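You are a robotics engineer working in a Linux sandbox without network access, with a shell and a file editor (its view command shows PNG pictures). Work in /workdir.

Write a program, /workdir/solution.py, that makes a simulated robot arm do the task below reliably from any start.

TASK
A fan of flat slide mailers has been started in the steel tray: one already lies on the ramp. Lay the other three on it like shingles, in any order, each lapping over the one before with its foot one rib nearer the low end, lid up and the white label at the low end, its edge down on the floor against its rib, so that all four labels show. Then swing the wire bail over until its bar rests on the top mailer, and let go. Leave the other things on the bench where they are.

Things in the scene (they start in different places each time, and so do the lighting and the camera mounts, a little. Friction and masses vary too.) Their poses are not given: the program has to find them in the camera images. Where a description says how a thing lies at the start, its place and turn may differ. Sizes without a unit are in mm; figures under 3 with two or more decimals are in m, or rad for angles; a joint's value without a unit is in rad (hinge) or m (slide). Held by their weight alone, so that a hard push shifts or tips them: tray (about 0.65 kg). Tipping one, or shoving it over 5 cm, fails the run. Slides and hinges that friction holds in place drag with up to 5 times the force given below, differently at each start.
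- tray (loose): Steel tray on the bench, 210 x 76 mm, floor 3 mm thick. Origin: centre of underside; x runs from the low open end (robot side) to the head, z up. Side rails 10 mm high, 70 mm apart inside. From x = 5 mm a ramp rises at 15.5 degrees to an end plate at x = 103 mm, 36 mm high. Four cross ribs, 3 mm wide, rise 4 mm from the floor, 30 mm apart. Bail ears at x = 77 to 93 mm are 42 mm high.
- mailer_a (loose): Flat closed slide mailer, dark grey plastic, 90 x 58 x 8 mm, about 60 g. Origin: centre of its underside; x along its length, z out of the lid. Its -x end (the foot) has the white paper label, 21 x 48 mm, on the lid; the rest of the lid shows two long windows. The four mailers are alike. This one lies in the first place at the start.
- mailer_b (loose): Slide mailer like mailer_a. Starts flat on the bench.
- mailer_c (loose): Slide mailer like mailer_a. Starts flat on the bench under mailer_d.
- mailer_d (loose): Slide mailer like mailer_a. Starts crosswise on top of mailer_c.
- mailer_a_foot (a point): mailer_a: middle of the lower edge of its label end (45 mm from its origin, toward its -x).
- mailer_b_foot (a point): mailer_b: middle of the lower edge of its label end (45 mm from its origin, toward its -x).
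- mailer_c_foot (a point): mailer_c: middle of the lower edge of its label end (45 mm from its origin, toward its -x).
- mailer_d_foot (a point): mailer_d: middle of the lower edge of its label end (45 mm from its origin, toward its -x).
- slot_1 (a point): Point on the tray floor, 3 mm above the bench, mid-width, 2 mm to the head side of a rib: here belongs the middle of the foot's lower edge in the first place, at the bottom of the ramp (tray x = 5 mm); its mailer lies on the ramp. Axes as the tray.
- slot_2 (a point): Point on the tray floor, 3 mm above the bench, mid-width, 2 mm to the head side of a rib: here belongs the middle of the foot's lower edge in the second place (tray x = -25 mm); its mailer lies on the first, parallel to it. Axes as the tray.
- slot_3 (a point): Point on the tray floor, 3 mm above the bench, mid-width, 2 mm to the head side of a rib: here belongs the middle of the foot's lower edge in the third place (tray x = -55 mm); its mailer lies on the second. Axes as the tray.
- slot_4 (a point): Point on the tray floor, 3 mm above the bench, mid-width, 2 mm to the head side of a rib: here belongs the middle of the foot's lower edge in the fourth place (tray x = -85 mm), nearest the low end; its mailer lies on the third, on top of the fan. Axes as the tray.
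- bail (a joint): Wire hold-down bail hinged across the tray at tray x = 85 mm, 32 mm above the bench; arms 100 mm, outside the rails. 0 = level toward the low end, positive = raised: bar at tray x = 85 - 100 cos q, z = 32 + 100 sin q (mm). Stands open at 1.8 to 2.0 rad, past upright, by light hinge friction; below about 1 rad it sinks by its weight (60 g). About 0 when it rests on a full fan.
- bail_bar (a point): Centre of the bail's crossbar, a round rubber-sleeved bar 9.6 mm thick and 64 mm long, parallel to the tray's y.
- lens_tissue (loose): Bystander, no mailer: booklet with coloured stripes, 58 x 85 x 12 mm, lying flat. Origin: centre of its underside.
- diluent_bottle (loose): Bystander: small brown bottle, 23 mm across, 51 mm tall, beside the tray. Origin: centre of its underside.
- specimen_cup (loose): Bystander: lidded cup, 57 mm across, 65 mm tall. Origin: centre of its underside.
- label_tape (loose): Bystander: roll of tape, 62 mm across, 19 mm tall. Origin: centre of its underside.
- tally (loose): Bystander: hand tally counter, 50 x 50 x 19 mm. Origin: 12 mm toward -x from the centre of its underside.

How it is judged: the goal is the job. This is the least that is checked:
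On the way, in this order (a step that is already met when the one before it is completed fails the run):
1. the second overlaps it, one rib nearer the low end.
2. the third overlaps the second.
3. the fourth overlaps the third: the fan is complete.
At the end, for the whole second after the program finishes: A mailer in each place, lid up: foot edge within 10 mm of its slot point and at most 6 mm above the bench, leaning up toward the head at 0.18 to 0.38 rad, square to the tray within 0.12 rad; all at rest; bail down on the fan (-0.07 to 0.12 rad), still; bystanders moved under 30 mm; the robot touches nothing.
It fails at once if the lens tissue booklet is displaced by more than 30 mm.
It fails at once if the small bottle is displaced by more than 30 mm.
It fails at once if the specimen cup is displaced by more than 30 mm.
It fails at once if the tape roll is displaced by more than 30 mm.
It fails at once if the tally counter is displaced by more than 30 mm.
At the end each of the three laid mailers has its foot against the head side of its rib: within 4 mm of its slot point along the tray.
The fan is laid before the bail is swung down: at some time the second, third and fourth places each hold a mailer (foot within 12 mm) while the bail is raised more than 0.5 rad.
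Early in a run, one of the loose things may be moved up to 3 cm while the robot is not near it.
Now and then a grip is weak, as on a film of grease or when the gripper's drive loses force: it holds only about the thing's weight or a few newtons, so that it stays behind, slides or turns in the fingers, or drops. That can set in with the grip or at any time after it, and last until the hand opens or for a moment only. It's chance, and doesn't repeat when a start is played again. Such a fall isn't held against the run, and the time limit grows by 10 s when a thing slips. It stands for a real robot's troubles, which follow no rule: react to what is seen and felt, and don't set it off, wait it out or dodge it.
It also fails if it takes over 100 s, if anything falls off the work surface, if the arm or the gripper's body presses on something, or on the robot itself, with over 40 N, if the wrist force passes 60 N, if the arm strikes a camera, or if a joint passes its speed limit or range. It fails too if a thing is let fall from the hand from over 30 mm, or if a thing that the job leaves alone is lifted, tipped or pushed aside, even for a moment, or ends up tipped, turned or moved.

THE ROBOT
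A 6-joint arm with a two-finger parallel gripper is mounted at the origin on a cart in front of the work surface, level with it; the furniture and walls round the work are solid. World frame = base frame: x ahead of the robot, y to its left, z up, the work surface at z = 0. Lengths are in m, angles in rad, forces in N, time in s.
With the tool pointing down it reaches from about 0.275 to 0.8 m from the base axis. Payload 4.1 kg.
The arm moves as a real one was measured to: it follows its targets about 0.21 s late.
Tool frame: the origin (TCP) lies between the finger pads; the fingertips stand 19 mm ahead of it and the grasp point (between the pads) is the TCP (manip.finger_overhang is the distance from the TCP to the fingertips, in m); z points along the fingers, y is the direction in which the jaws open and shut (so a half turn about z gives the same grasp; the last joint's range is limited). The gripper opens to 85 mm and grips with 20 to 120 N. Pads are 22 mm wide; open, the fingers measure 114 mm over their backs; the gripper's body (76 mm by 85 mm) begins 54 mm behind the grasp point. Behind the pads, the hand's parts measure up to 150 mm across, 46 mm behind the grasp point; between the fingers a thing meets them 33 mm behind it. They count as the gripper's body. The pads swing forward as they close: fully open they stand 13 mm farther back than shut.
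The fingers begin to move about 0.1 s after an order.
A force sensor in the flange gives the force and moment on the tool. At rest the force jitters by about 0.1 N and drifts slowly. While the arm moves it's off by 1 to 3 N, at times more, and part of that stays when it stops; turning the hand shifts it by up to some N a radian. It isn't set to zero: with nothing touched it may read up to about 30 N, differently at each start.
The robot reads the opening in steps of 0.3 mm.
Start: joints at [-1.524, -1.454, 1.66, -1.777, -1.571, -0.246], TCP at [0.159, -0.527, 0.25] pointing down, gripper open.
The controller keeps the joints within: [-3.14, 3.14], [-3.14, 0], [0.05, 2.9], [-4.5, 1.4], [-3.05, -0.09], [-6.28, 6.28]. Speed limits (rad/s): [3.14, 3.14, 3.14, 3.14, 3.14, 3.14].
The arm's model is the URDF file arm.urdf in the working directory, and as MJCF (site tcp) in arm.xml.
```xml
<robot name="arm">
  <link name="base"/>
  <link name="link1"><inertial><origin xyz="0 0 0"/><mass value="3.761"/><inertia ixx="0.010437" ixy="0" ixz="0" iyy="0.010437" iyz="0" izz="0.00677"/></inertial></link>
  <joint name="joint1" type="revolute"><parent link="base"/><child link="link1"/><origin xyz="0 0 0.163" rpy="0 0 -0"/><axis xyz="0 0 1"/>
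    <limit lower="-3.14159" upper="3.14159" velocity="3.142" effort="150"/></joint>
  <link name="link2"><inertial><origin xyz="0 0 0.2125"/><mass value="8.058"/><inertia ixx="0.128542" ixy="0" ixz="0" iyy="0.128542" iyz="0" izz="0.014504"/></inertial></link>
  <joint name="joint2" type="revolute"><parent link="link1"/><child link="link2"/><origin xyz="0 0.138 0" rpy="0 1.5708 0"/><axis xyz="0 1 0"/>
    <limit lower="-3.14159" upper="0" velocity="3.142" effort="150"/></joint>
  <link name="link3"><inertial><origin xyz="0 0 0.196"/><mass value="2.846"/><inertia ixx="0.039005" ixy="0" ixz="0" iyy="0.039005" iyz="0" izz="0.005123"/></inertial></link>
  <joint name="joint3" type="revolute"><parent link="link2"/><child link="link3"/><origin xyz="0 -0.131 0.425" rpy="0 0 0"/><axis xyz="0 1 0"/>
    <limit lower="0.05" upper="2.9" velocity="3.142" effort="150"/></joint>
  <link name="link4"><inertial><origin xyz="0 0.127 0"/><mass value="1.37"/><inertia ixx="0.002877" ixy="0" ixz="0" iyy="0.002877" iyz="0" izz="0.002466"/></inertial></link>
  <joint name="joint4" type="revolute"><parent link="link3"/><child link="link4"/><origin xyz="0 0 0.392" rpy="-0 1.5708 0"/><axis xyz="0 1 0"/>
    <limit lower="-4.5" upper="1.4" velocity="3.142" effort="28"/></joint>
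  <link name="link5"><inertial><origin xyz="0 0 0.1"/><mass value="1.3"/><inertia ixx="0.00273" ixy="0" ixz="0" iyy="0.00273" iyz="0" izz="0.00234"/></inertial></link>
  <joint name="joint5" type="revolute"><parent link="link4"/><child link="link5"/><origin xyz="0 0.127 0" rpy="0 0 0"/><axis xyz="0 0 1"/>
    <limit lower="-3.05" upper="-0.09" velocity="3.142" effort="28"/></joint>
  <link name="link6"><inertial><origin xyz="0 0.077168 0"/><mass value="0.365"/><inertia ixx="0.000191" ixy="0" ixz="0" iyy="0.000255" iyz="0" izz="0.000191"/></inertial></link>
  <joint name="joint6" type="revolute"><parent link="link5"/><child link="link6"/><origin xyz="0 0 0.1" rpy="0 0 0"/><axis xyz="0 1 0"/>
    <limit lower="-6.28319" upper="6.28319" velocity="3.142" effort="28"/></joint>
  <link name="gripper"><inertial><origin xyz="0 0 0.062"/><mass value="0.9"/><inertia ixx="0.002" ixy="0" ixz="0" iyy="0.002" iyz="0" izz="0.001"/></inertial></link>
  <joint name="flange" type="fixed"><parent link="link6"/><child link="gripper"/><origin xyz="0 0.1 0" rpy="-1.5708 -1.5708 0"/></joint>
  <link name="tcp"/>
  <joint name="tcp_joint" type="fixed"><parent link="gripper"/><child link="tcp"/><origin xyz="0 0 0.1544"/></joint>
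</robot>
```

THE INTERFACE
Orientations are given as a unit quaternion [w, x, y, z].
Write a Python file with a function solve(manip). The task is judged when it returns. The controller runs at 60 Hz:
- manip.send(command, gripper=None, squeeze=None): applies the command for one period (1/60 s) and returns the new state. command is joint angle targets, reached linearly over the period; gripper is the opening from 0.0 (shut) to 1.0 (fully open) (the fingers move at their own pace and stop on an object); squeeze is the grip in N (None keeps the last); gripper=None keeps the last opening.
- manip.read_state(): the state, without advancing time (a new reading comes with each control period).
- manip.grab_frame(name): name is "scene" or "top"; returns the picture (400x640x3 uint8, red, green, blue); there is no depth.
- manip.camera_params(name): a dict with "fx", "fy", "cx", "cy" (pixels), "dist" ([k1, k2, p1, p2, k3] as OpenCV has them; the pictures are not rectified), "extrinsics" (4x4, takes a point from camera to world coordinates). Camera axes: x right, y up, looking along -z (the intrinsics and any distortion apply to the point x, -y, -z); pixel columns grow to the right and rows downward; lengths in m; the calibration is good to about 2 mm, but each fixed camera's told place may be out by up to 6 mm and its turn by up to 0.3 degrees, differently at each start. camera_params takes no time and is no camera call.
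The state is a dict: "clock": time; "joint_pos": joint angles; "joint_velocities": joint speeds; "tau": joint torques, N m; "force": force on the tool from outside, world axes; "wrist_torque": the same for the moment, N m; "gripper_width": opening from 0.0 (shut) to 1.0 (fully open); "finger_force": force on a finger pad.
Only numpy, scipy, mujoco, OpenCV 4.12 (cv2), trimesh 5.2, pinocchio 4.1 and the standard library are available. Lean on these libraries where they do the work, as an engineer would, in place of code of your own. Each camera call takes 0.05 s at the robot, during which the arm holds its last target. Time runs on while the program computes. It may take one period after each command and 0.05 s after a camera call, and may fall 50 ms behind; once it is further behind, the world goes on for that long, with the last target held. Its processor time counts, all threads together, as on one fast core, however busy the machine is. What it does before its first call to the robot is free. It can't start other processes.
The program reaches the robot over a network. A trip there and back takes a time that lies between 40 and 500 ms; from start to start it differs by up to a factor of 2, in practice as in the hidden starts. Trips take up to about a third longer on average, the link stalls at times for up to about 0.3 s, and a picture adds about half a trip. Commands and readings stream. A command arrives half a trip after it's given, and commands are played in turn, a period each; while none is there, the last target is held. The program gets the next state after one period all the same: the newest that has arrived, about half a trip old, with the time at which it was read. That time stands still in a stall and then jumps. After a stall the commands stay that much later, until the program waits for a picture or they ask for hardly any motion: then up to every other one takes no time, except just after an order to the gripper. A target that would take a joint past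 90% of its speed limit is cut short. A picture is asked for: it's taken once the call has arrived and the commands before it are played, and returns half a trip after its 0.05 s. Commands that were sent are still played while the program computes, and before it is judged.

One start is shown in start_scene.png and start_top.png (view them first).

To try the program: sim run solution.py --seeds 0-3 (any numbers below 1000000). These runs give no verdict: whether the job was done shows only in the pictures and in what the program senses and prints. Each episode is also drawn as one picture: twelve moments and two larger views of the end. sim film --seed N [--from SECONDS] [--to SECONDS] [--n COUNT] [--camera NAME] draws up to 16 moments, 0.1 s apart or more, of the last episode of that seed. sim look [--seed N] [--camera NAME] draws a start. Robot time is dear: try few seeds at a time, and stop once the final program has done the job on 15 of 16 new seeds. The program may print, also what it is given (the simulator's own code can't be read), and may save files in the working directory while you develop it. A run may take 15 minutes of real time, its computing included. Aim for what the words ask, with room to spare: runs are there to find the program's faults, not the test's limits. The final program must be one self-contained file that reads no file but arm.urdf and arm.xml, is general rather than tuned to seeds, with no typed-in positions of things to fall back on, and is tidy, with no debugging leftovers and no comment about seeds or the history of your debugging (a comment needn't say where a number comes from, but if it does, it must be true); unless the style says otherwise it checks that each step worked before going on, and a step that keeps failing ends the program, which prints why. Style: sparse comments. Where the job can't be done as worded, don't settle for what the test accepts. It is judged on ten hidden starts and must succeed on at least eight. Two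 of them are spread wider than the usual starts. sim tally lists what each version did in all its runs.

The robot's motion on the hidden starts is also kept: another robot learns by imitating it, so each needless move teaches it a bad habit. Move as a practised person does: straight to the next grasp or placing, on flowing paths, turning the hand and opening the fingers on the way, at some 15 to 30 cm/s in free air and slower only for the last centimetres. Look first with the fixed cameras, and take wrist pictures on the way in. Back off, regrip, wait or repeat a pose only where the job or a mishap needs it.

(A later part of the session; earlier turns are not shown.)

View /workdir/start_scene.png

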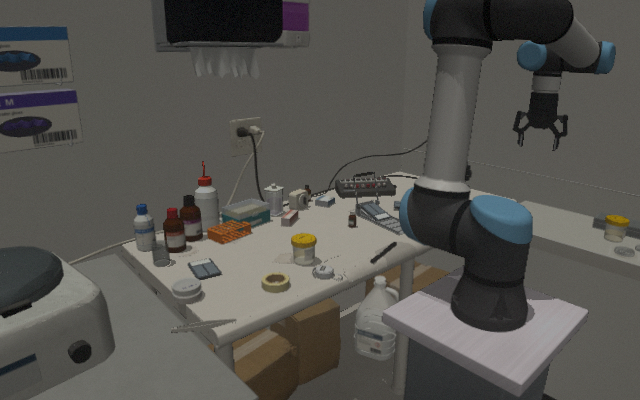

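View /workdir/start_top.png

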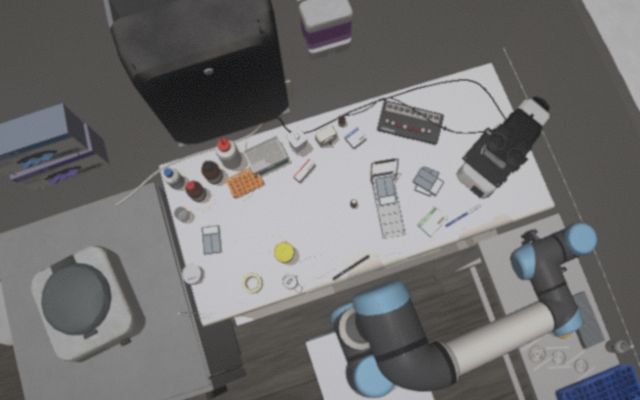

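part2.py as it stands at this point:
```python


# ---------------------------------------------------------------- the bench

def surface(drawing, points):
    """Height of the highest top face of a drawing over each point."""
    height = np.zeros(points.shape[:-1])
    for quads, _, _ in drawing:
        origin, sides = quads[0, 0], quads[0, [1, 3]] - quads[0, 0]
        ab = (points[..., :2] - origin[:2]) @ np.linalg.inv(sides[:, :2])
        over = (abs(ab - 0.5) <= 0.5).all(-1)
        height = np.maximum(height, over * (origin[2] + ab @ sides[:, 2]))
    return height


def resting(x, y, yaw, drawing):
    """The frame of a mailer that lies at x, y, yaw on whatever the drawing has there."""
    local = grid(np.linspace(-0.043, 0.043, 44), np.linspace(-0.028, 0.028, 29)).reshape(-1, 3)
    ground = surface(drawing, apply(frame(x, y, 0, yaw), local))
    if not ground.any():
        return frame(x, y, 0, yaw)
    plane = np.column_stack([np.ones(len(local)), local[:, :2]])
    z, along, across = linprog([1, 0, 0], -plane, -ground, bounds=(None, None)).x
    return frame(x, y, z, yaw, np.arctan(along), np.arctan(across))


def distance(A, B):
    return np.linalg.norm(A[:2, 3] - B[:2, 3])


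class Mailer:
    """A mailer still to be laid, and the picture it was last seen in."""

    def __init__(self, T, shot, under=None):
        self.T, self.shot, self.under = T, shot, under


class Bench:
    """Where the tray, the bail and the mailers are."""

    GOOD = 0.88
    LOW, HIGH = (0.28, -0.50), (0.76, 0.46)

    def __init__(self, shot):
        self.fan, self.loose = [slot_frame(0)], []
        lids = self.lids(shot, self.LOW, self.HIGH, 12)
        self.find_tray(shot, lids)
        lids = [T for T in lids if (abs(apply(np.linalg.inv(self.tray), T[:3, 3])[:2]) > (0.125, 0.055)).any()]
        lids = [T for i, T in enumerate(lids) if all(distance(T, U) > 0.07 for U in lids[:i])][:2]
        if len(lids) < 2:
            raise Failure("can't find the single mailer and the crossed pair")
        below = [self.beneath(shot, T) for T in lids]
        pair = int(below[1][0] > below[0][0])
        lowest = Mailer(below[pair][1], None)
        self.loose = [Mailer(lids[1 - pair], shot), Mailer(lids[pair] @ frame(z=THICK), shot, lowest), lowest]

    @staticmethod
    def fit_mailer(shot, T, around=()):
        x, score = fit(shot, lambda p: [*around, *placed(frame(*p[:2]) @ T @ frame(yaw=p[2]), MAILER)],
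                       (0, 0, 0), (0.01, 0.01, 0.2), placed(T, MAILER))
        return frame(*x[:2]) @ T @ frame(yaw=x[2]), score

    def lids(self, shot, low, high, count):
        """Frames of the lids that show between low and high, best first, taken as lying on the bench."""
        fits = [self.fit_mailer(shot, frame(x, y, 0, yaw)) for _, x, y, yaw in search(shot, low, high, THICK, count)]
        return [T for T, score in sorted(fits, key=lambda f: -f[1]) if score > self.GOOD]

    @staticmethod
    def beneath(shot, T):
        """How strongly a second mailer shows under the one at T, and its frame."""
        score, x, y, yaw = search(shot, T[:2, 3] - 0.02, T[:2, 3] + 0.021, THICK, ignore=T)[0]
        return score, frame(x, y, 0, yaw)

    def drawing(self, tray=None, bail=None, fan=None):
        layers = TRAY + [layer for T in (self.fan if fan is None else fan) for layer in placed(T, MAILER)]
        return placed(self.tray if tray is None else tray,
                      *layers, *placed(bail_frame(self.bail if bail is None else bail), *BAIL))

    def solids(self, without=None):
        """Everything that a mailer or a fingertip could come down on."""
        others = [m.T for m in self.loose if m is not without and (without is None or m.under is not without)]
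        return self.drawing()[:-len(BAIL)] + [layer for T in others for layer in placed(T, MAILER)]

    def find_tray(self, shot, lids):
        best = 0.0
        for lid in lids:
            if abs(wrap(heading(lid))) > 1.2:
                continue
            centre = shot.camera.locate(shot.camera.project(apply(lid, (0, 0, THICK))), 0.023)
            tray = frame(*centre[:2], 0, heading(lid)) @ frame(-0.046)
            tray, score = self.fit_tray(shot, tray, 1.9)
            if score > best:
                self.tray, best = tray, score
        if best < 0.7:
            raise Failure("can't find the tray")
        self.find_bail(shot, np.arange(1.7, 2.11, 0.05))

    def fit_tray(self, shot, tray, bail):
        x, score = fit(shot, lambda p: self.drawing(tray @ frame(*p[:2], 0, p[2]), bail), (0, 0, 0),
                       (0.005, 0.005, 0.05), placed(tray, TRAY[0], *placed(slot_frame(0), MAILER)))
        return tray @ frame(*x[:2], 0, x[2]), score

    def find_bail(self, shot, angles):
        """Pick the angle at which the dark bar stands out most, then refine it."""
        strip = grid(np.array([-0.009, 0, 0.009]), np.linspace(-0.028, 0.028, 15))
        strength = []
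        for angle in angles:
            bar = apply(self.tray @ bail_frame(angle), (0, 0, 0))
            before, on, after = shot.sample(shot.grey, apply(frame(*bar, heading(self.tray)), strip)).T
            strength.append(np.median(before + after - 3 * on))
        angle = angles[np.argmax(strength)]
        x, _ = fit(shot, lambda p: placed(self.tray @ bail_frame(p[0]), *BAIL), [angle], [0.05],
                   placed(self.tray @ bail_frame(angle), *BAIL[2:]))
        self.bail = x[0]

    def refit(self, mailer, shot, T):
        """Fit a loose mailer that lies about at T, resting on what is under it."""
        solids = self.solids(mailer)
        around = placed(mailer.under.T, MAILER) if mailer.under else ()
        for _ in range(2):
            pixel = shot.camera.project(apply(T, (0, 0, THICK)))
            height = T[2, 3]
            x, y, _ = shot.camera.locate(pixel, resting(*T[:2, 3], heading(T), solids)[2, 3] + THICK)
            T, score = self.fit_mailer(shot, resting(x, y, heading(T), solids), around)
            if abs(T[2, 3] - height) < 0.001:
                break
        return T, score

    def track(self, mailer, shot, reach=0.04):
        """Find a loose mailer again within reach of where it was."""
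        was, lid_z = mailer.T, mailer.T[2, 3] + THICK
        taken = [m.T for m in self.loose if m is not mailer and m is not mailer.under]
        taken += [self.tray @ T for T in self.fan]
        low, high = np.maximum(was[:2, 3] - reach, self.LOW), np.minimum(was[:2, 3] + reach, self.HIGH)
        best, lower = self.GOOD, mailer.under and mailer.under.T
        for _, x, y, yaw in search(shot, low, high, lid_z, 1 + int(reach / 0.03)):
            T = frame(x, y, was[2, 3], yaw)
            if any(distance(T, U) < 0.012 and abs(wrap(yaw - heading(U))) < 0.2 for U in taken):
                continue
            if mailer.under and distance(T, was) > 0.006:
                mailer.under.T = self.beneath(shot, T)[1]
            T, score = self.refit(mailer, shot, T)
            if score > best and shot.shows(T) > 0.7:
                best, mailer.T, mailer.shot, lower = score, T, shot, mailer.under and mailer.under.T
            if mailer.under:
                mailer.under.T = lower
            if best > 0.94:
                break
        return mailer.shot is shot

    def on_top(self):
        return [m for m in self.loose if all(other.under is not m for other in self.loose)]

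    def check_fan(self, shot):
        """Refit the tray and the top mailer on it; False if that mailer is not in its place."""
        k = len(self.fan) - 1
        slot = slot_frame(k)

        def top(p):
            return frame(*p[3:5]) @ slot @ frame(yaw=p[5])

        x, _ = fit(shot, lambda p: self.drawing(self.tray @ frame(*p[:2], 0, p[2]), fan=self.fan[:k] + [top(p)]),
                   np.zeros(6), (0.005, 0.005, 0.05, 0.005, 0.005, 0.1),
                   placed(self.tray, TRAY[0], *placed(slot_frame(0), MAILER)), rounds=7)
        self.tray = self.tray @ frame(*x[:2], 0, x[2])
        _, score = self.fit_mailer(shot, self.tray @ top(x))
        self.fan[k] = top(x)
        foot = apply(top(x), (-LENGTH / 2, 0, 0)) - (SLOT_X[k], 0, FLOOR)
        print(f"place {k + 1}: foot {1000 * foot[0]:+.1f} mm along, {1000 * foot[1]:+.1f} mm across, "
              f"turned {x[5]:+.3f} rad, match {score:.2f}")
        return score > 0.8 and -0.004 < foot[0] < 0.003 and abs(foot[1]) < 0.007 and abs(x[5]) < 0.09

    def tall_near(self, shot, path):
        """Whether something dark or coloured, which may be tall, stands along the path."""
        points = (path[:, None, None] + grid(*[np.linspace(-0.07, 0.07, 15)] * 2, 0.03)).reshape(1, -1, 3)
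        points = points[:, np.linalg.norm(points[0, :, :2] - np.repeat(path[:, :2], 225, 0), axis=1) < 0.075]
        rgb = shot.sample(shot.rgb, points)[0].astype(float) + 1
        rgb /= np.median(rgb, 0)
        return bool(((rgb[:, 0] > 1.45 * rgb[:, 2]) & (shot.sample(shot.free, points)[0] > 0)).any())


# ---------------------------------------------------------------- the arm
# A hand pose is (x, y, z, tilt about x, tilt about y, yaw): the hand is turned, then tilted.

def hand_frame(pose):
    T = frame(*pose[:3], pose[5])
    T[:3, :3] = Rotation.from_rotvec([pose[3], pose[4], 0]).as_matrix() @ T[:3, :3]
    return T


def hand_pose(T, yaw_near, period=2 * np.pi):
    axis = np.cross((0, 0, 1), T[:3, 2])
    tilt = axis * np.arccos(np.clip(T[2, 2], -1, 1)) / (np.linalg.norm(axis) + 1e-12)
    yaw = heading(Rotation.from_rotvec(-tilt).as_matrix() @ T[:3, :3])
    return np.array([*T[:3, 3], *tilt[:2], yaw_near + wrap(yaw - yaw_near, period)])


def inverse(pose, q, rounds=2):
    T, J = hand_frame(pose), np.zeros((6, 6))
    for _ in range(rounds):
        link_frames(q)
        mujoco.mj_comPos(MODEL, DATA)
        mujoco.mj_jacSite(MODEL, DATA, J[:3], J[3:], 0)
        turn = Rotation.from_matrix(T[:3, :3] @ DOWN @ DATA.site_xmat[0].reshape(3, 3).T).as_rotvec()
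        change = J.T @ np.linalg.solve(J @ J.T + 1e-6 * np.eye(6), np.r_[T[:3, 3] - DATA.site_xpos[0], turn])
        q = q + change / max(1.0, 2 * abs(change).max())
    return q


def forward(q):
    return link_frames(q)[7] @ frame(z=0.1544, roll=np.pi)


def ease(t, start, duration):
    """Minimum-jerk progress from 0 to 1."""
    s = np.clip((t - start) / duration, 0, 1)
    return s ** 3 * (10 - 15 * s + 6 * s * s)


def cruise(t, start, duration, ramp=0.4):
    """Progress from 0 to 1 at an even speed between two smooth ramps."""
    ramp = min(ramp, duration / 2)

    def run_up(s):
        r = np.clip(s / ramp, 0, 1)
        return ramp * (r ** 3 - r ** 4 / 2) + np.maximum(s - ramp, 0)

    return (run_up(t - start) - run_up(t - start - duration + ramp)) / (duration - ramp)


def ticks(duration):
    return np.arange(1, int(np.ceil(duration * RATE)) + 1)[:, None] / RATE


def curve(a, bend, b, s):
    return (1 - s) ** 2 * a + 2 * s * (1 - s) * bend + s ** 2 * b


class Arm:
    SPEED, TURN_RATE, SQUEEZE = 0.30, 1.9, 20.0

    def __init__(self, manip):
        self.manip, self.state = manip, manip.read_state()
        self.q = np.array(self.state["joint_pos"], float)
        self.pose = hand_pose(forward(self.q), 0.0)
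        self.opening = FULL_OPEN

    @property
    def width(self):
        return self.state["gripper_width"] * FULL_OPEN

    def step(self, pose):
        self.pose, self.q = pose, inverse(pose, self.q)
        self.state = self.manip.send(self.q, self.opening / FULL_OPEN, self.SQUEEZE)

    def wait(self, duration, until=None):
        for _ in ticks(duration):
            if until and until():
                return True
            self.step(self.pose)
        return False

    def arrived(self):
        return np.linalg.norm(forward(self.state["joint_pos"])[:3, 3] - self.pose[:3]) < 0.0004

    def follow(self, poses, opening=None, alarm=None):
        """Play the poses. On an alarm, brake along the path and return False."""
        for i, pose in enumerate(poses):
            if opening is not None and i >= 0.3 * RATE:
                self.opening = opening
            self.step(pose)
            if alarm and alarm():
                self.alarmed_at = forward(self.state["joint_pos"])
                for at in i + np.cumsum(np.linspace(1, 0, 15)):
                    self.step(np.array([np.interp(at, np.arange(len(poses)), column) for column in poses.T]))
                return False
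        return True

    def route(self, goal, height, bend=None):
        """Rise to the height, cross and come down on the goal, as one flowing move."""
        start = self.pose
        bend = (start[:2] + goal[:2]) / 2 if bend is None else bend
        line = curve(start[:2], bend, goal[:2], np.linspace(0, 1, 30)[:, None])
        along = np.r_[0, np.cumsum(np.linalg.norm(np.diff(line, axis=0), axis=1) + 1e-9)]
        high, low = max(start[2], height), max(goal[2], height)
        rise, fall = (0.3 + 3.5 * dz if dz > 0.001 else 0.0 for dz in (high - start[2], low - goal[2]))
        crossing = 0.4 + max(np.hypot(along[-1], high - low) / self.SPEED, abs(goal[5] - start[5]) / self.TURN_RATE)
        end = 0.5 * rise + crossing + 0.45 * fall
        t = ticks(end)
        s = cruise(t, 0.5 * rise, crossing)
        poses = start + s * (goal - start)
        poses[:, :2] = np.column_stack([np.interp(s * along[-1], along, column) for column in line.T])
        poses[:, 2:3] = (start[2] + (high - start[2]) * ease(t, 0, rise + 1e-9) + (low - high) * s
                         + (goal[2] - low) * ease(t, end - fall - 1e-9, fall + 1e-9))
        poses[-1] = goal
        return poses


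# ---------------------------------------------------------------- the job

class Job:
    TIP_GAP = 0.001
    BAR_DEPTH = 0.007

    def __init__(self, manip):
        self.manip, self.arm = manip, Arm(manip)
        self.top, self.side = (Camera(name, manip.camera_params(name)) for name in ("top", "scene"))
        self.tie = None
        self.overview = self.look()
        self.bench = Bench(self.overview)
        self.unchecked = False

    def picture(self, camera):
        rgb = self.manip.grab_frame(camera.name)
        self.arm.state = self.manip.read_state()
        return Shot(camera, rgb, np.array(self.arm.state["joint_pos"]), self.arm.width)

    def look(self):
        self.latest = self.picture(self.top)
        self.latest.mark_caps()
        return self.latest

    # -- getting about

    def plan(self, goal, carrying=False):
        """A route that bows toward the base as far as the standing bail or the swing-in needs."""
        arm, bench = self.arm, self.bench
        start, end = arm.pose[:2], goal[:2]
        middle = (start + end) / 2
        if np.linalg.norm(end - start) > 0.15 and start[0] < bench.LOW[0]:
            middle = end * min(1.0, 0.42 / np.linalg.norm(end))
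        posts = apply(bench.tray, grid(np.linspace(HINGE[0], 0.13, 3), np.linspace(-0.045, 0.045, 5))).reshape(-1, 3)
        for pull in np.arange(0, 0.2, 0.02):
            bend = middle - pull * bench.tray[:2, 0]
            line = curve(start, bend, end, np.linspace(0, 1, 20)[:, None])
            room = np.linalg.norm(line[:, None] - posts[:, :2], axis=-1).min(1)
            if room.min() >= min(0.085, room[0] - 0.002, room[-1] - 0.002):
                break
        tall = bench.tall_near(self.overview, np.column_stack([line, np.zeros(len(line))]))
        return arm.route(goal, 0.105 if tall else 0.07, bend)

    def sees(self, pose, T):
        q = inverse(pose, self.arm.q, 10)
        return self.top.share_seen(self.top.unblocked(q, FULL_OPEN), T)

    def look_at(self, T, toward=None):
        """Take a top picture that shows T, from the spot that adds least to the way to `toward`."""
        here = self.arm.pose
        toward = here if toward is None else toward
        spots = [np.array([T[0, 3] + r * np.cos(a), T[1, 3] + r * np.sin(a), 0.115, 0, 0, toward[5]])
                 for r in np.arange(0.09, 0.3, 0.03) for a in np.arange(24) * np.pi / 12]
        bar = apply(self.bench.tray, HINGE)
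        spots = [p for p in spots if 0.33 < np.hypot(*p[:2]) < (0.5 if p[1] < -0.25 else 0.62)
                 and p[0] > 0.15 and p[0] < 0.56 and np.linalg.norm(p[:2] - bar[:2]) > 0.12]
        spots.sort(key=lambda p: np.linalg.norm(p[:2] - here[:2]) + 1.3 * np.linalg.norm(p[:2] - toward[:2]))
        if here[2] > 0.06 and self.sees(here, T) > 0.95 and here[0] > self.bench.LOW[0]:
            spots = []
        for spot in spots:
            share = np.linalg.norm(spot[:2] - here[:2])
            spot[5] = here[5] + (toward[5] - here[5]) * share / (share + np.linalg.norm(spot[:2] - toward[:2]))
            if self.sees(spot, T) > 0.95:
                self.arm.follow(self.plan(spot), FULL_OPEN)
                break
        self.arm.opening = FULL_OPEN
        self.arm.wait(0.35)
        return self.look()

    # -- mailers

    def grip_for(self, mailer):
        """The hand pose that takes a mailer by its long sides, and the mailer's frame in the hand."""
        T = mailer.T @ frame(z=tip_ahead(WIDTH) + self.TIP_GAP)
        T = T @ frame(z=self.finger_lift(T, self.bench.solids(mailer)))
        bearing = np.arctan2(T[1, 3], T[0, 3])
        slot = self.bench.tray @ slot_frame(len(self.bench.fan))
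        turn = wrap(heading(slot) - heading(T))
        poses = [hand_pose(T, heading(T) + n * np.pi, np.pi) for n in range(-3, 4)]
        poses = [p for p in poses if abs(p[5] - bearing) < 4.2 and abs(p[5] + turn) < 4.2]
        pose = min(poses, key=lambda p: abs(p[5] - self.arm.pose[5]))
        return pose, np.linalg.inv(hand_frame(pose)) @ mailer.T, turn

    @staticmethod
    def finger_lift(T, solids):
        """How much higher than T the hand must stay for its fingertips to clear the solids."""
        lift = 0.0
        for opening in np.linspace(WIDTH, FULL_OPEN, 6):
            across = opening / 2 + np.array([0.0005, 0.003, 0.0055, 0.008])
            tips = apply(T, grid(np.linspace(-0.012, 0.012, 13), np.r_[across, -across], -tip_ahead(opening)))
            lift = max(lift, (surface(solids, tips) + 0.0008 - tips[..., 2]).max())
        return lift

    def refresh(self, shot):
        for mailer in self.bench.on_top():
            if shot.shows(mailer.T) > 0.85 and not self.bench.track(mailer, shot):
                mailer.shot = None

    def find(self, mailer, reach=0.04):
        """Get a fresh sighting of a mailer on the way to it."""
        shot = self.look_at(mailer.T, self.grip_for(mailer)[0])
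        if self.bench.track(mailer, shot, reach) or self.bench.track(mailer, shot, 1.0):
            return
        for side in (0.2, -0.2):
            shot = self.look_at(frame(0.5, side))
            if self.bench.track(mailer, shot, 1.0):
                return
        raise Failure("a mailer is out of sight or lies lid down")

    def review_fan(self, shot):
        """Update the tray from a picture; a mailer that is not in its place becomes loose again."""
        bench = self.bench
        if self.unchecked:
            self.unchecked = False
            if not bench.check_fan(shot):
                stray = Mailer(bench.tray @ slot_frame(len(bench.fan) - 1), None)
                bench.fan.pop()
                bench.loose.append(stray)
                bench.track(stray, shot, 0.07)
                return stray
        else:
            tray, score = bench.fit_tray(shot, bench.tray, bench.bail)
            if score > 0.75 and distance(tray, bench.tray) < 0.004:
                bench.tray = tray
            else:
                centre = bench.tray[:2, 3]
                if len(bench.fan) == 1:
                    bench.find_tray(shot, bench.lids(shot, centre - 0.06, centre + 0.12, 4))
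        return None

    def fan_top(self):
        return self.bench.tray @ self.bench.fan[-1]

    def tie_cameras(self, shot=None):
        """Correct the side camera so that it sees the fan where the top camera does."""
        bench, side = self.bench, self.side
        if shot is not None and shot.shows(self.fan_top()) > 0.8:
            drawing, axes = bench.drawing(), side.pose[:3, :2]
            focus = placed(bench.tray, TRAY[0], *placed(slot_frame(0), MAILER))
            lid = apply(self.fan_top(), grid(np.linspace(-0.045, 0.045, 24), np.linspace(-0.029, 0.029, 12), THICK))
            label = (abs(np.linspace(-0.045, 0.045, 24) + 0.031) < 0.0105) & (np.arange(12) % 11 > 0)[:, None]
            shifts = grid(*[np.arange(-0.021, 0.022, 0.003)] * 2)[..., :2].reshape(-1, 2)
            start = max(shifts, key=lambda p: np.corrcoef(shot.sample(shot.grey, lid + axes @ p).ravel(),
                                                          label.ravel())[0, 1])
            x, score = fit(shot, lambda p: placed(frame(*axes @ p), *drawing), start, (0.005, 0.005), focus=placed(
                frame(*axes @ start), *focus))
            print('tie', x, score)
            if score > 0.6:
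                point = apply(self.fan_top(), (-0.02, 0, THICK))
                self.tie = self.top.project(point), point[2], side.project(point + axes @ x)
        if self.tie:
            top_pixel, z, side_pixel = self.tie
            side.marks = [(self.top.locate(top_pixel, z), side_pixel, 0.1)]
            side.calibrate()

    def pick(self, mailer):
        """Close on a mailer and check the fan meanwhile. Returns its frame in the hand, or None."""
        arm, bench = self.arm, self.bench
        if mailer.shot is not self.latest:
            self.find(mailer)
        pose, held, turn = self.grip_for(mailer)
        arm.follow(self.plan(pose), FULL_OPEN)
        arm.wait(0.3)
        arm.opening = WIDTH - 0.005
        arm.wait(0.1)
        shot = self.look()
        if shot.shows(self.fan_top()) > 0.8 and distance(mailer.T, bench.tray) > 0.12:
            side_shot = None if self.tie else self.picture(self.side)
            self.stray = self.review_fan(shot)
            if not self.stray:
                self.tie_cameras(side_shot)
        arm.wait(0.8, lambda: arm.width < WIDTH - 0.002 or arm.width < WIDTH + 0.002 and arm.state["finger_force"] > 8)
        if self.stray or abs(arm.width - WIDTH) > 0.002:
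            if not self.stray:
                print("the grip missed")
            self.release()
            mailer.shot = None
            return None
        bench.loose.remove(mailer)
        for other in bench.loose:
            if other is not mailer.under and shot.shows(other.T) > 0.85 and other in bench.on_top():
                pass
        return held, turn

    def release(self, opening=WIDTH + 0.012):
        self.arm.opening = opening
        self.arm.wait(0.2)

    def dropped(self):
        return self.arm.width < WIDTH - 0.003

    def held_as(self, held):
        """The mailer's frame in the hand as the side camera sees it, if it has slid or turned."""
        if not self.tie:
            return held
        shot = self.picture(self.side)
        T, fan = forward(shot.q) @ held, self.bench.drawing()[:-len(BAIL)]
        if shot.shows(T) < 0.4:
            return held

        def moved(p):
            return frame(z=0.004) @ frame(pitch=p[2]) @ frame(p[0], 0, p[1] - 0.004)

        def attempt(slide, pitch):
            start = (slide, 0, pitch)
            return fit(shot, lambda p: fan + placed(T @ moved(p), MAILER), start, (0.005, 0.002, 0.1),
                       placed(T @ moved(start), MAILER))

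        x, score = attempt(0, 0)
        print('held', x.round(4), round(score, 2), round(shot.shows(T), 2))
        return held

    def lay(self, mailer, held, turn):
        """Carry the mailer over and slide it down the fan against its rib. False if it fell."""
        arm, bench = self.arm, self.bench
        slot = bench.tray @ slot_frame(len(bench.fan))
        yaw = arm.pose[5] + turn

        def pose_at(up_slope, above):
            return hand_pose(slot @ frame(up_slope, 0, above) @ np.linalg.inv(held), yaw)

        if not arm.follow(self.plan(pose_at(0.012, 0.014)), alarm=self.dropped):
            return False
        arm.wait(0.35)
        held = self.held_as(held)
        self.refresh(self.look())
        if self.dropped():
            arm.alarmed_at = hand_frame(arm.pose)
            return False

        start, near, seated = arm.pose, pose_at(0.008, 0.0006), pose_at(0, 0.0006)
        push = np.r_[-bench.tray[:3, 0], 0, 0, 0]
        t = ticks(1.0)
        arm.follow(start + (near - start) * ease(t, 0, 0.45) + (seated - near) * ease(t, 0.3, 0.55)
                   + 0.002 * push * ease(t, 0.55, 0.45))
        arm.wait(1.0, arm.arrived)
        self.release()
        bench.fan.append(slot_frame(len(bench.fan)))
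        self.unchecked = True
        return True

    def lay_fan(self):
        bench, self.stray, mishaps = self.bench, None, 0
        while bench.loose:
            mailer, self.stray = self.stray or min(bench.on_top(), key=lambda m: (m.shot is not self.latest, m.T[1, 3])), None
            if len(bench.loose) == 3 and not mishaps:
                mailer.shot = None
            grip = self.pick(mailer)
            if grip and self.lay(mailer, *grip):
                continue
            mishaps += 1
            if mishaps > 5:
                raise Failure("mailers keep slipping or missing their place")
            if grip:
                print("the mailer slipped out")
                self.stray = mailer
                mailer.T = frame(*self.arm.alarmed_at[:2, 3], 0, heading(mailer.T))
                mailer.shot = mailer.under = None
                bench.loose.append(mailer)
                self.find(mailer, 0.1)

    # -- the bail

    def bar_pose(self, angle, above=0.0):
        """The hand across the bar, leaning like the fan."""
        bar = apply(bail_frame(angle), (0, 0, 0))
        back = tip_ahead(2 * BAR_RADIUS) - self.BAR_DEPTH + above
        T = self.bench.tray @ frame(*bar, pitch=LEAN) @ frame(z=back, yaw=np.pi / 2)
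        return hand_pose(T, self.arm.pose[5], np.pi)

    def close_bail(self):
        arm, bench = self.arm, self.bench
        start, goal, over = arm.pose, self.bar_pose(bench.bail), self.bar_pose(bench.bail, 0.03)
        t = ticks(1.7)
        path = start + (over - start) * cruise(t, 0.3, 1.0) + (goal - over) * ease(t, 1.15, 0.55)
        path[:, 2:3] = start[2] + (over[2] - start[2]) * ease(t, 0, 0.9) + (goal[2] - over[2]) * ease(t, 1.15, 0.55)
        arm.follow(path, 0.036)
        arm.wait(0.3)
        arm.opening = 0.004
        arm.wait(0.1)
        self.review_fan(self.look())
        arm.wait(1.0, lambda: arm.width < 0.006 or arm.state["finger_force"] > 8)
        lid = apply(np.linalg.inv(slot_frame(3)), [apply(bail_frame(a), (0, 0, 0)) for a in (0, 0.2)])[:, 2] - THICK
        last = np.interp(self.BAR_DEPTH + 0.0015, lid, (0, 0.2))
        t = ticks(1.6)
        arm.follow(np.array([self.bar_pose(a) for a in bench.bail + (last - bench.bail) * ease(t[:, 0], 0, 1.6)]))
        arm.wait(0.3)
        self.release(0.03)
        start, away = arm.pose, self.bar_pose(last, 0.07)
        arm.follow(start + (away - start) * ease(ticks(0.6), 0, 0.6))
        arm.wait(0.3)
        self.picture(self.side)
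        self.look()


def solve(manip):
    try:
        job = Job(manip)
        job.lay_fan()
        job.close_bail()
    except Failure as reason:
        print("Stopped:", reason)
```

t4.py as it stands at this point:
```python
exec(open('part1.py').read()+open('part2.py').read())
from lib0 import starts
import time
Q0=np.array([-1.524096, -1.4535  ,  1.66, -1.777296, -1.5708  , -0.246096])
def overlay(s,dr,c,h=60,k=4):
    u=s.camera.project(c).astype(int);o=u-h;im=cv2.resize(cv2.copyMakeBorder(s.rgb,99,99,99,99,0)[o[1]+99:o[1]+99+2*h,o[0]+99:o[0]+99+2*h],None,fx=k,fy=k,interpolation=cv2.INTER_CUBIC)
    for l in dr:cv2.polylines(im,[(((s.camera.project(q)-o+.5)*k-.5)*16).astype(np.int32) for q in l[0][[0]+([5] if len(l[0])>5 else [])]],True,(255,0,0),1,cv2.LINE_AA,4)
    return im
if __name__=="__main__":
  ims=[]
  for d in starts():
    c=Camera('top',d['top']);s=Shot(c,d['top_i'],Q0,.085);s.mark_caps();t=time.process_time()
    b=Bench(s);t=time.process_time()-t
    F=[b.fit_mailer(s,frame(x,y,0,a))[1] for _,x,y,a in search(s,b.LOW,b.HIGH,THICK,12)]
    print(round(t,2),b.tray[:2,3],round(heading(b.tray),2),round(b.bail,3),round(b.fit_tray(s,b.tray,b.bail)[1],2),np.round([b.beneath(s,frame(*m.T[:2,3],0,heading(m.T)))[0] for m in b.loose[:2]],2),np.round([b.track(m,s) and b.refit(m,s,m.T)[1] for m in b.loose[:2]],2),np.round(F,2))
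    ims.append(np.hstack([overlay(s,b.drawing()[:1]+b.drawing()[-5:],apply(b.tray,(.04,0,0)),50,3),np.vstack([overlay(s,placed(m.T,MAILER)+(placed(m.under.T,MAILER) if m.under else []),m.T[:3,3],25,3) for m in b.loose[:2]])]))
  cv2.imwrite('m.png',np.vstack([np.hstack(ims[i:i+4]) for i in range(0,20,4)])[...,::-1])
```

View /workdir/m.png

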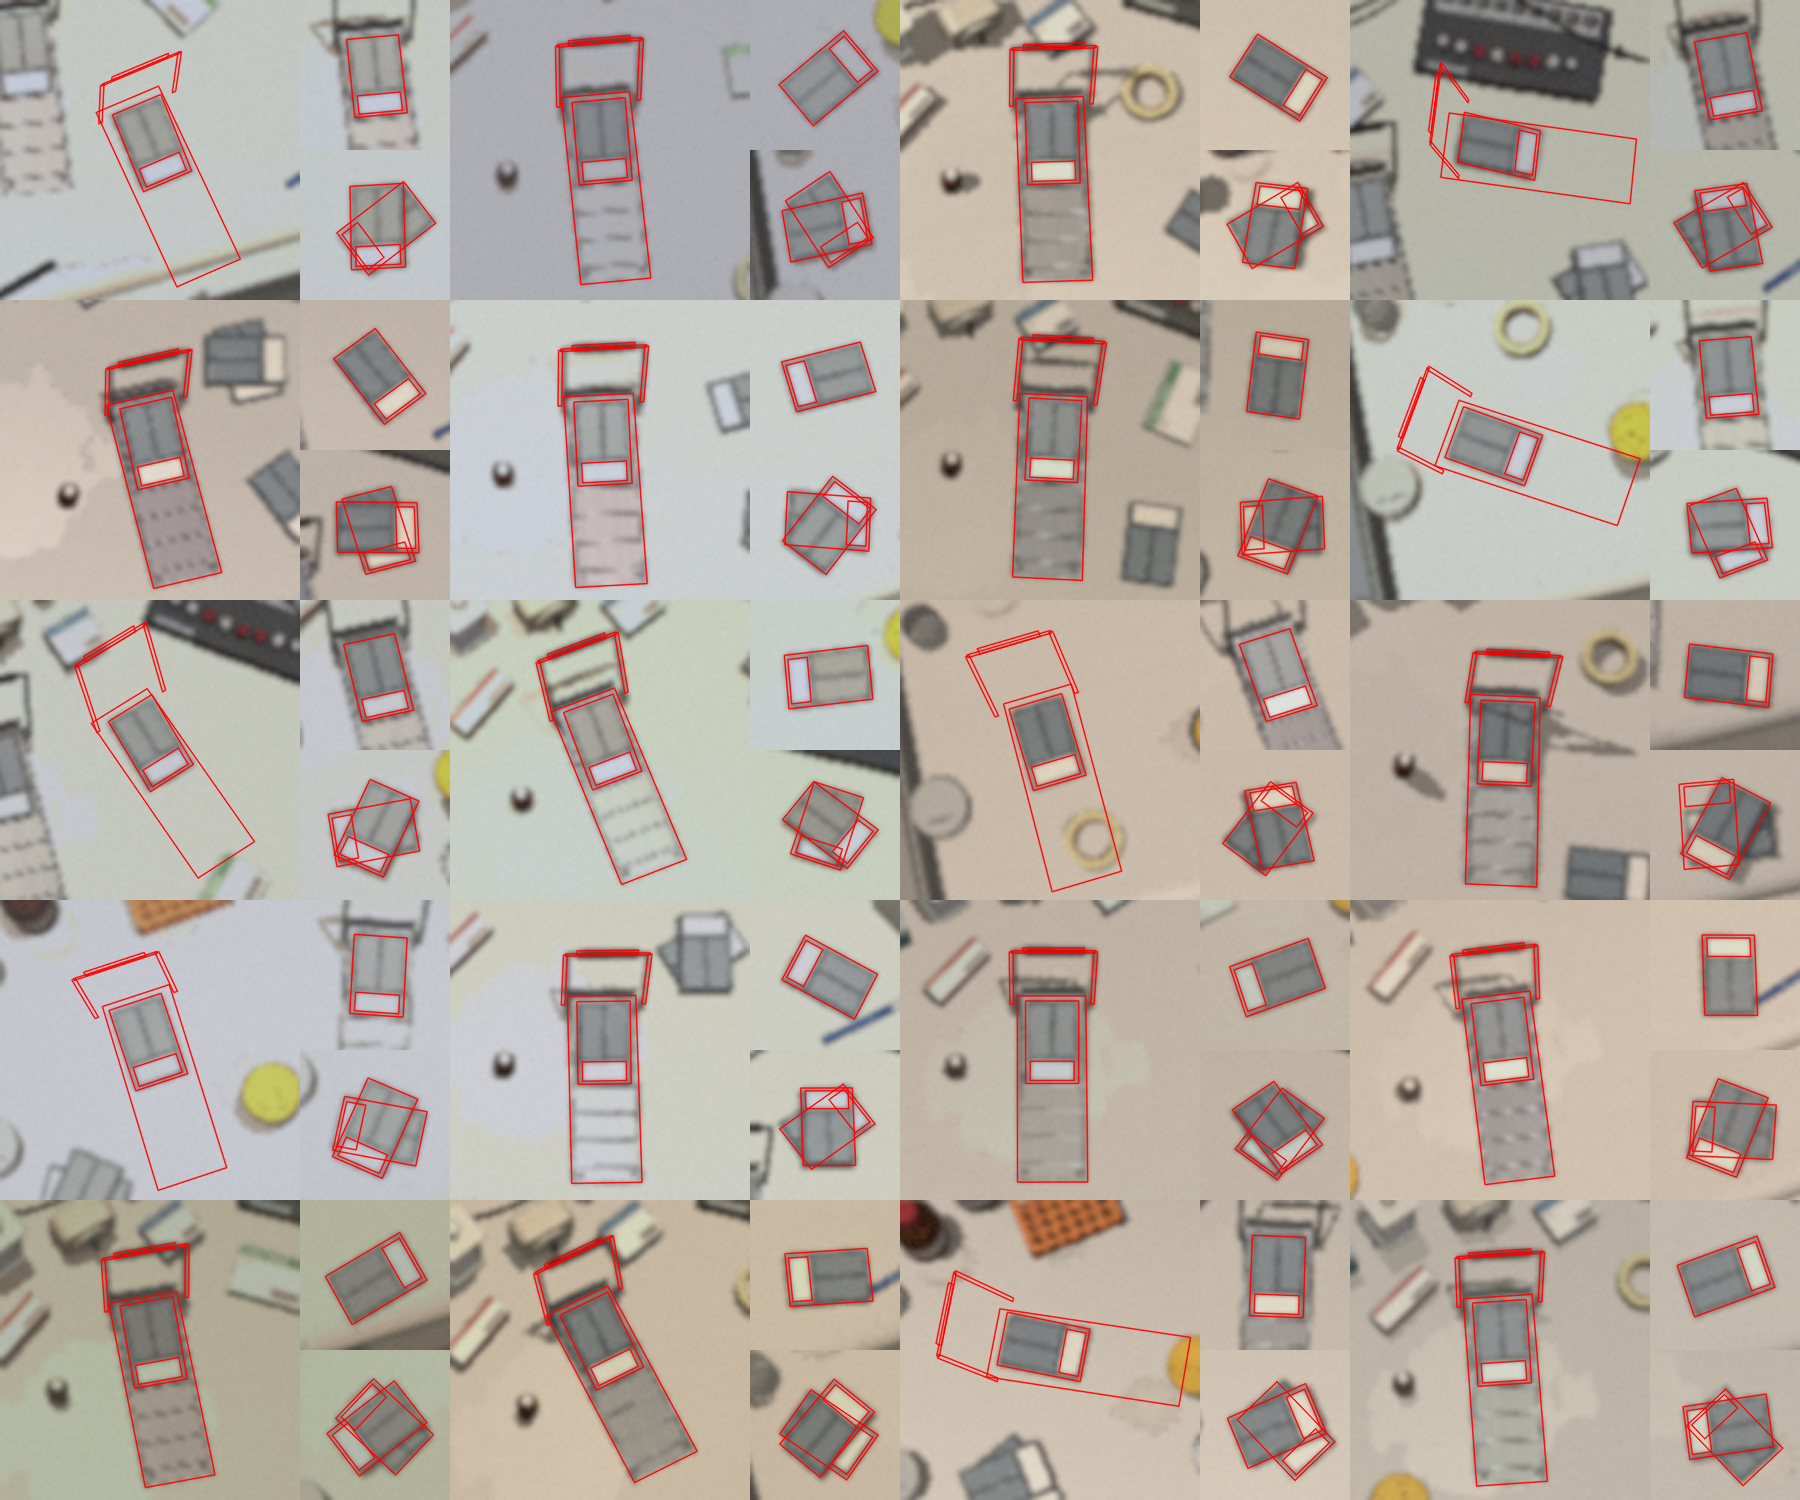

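```bash
cd /workdir; python3 - <<'E'
s=open('part2.py').read()
s=s.replace('''            tray, score = self.fit_tray(shot, tray, 1.9)
            if score > best:
                self.tray, best = tray, score
        if best < 0.7:
''','''            tray, _ = self.fit_tray(shot, tray, 1.9)
            score = self.tray_lines(shot, tray)
            if score > best:
                self.tray, best = tray, score
        if best < 0.03:
''')
s=s.replace('''    def fit_tray(self''','''    @staticmethod
    def tray_lines(shot, tray):
        """How dark the fainter rail and the end plate are against the bench beside them."""
        rail = grid(np.linspace(-0.1, -0.005, 30), np.linspace(0.033, 0.048, 8), 0.005)
        plate = grid(np.linspace(0.100, 0.118, 8), np.linspace(-0.03, 0.03, 20), 0.033).transpose(1, 0, 2)
        darkness = []
        for strip in (rail, rail * (1, -1, 1), plate):
            grey = shot.sample(shot.grey, apply(tray, strip))
            darkness.append(np.median(1 - grey[:5].min(0) / grey[5:].max(0)))
        return np.sqrt(max(min(darkness[:2]), 0) * max(darkness[2], 0))

    def fit_tray(self''')
s=s.replace('''        return score, frame(x, y, 0, yaw)''','''        flanks = grid(np.linspace(-0.04, 0.04, 20), np.r_[-0.046:-0.037:0.002, 0.038:0.047:0.002], THICK)
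        fine = shot.grey - cv2.GaussianBlur(shot.grey, (0, 0), 2)
        busy = abs(shot.sample(fine, apply(T, flanks))).mean() / shot.sample(shot.grey, apply(T, flanks)).mean()
        return score * busy, frame(x, y, 0, yaw)''')
open('part2.py','w').write(s)
s=open('t4.py').read()
s=s.replace("round(b.fit_tray(s,b.tray,b.bail)[1],2),","round(b.fit_tray(s,b.tray,b.bail)[1],2),round(b.tray_lines(s,b.tray),3),[round(float(b.tray_lines(s,m.T@frame(-.046))),3) for m in b.loose[:2]],").replace("[0] for m in b.loose[:2]],2)","[0]*100 for m in b.loose[:2]],2)").replace(",np.round(F,2))",")")
open('t4.py','w').write(s)
E
OMP_NUM_THREADS=1 python3 t4.py
```

View /workdir/m.png

```text
0.34 [ 0.5262 -0.1362] -0.17 1.792 0.8 0.346 [0.007, 0.008] [0.69 2.44] [0.98 0.98]
0.24 [ 0.4896 -0.1334] -0.12 1.987 0.88 0.244 [0.007, 0.038] [0.43 2.93] [0.98 0.98]
0.23 [ 0.5555 -0.1434] -0.26 1.899 0.9 0.398 [0.006, 0.0] [0.98 4.65] [0.99 0.98]
0.22 [ 0.5489 -0.1487] -0.2 1.852 0.86 0.4 [0.005, 0.04] [1.26 4.27] [0.99 0.98]
0.21 [ 0.4791 -0.2105] -0.03 1.805 0.92 0.36 [0.004, 0.0] [0.91 6.59] [0.99 0.98]
0.19 [ 0.4887 -0.1392] -0.26 1.9 0.83 0.354 [0.006, 0.043] [0.74 3.26] [0.99 0.99]
0.21 [ 0.5453 -0.1658] -0.26 1.969 0.89 0.354 [0.029, 0.001] [0.69 4.04] [0.99 0.99]
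0.21 [ 0.5604 -0.101 ] -0.14 1.908 0.85 0.308 [0.006, 0.019] [0.6  5.76] [0.99 0.97]
0.25 [ 0.5368 -0.0886] 0.05 1.932 0.91 0.354 [0.004, 0.005] [0.78 3.73] [0.98 0.98]
0.22 [ 0.5437 -0.1184] 0.05 1.955 0.87 0.285 [0.005, 0.005] [0.47 4.93] [0.98 0.99]
0.25 [ 0.4485 -0.2149] 0.09 1.916 0.88 0.336 [0.005, 0.039] [0.7  3.18] [0.99 0.99]
0.26 [ 0.4755 -0.1943] -0.27 1.823 0.89 0.373 [0.018, 0.009] [1.5  2.83] [0.99 0.98]
0.24 [ 0.5456 -0.1705] -0.28 1.901 0.84 0.274 [0.006, 0.006] [0.44 2.82] [0.99 0.98]
0.19 [ 0.4861 -0.123 ] -0.22 1.843 0.89 0.314 [0.005, 0.0] [1.6  3.57] [0.99 0.97]
0.22 [ 0.5218 -0.0724] -0.26 1.858 0.86 0.3 [0.008, 0.005] [0.66 6.05] [0.99 0.99]
0.22 [ 0.5096 -0.07  ] -0.23 1.883 0.89 0.277 [0.019, 0.005] [1.78 3.26] [0.98 0.99]
0.2 [ 0.5666 -0.1355] -0.13 1.825 0.92 0.346 [0.006, 0.007] [1.08 3.8 ] [0.99 0.99]
0.2 [ 0.5735 -0.1353] 0.13 1.851 0.94 0.406 [0.007, 0.0] [1.19 6.41] [0.98 0.99]
0.27 [ 0.514  -0.0552] -0.3 1.955 0.9 0.335 [0.005, 0.005] [0.77 4.85] [0.99 0.98]
0.19 [ 0.5575 -0.0879] -0.18 1.804 0.87 0.282 [0.005, 0.009] [0.63 2.75] [0.99 0.99]
```

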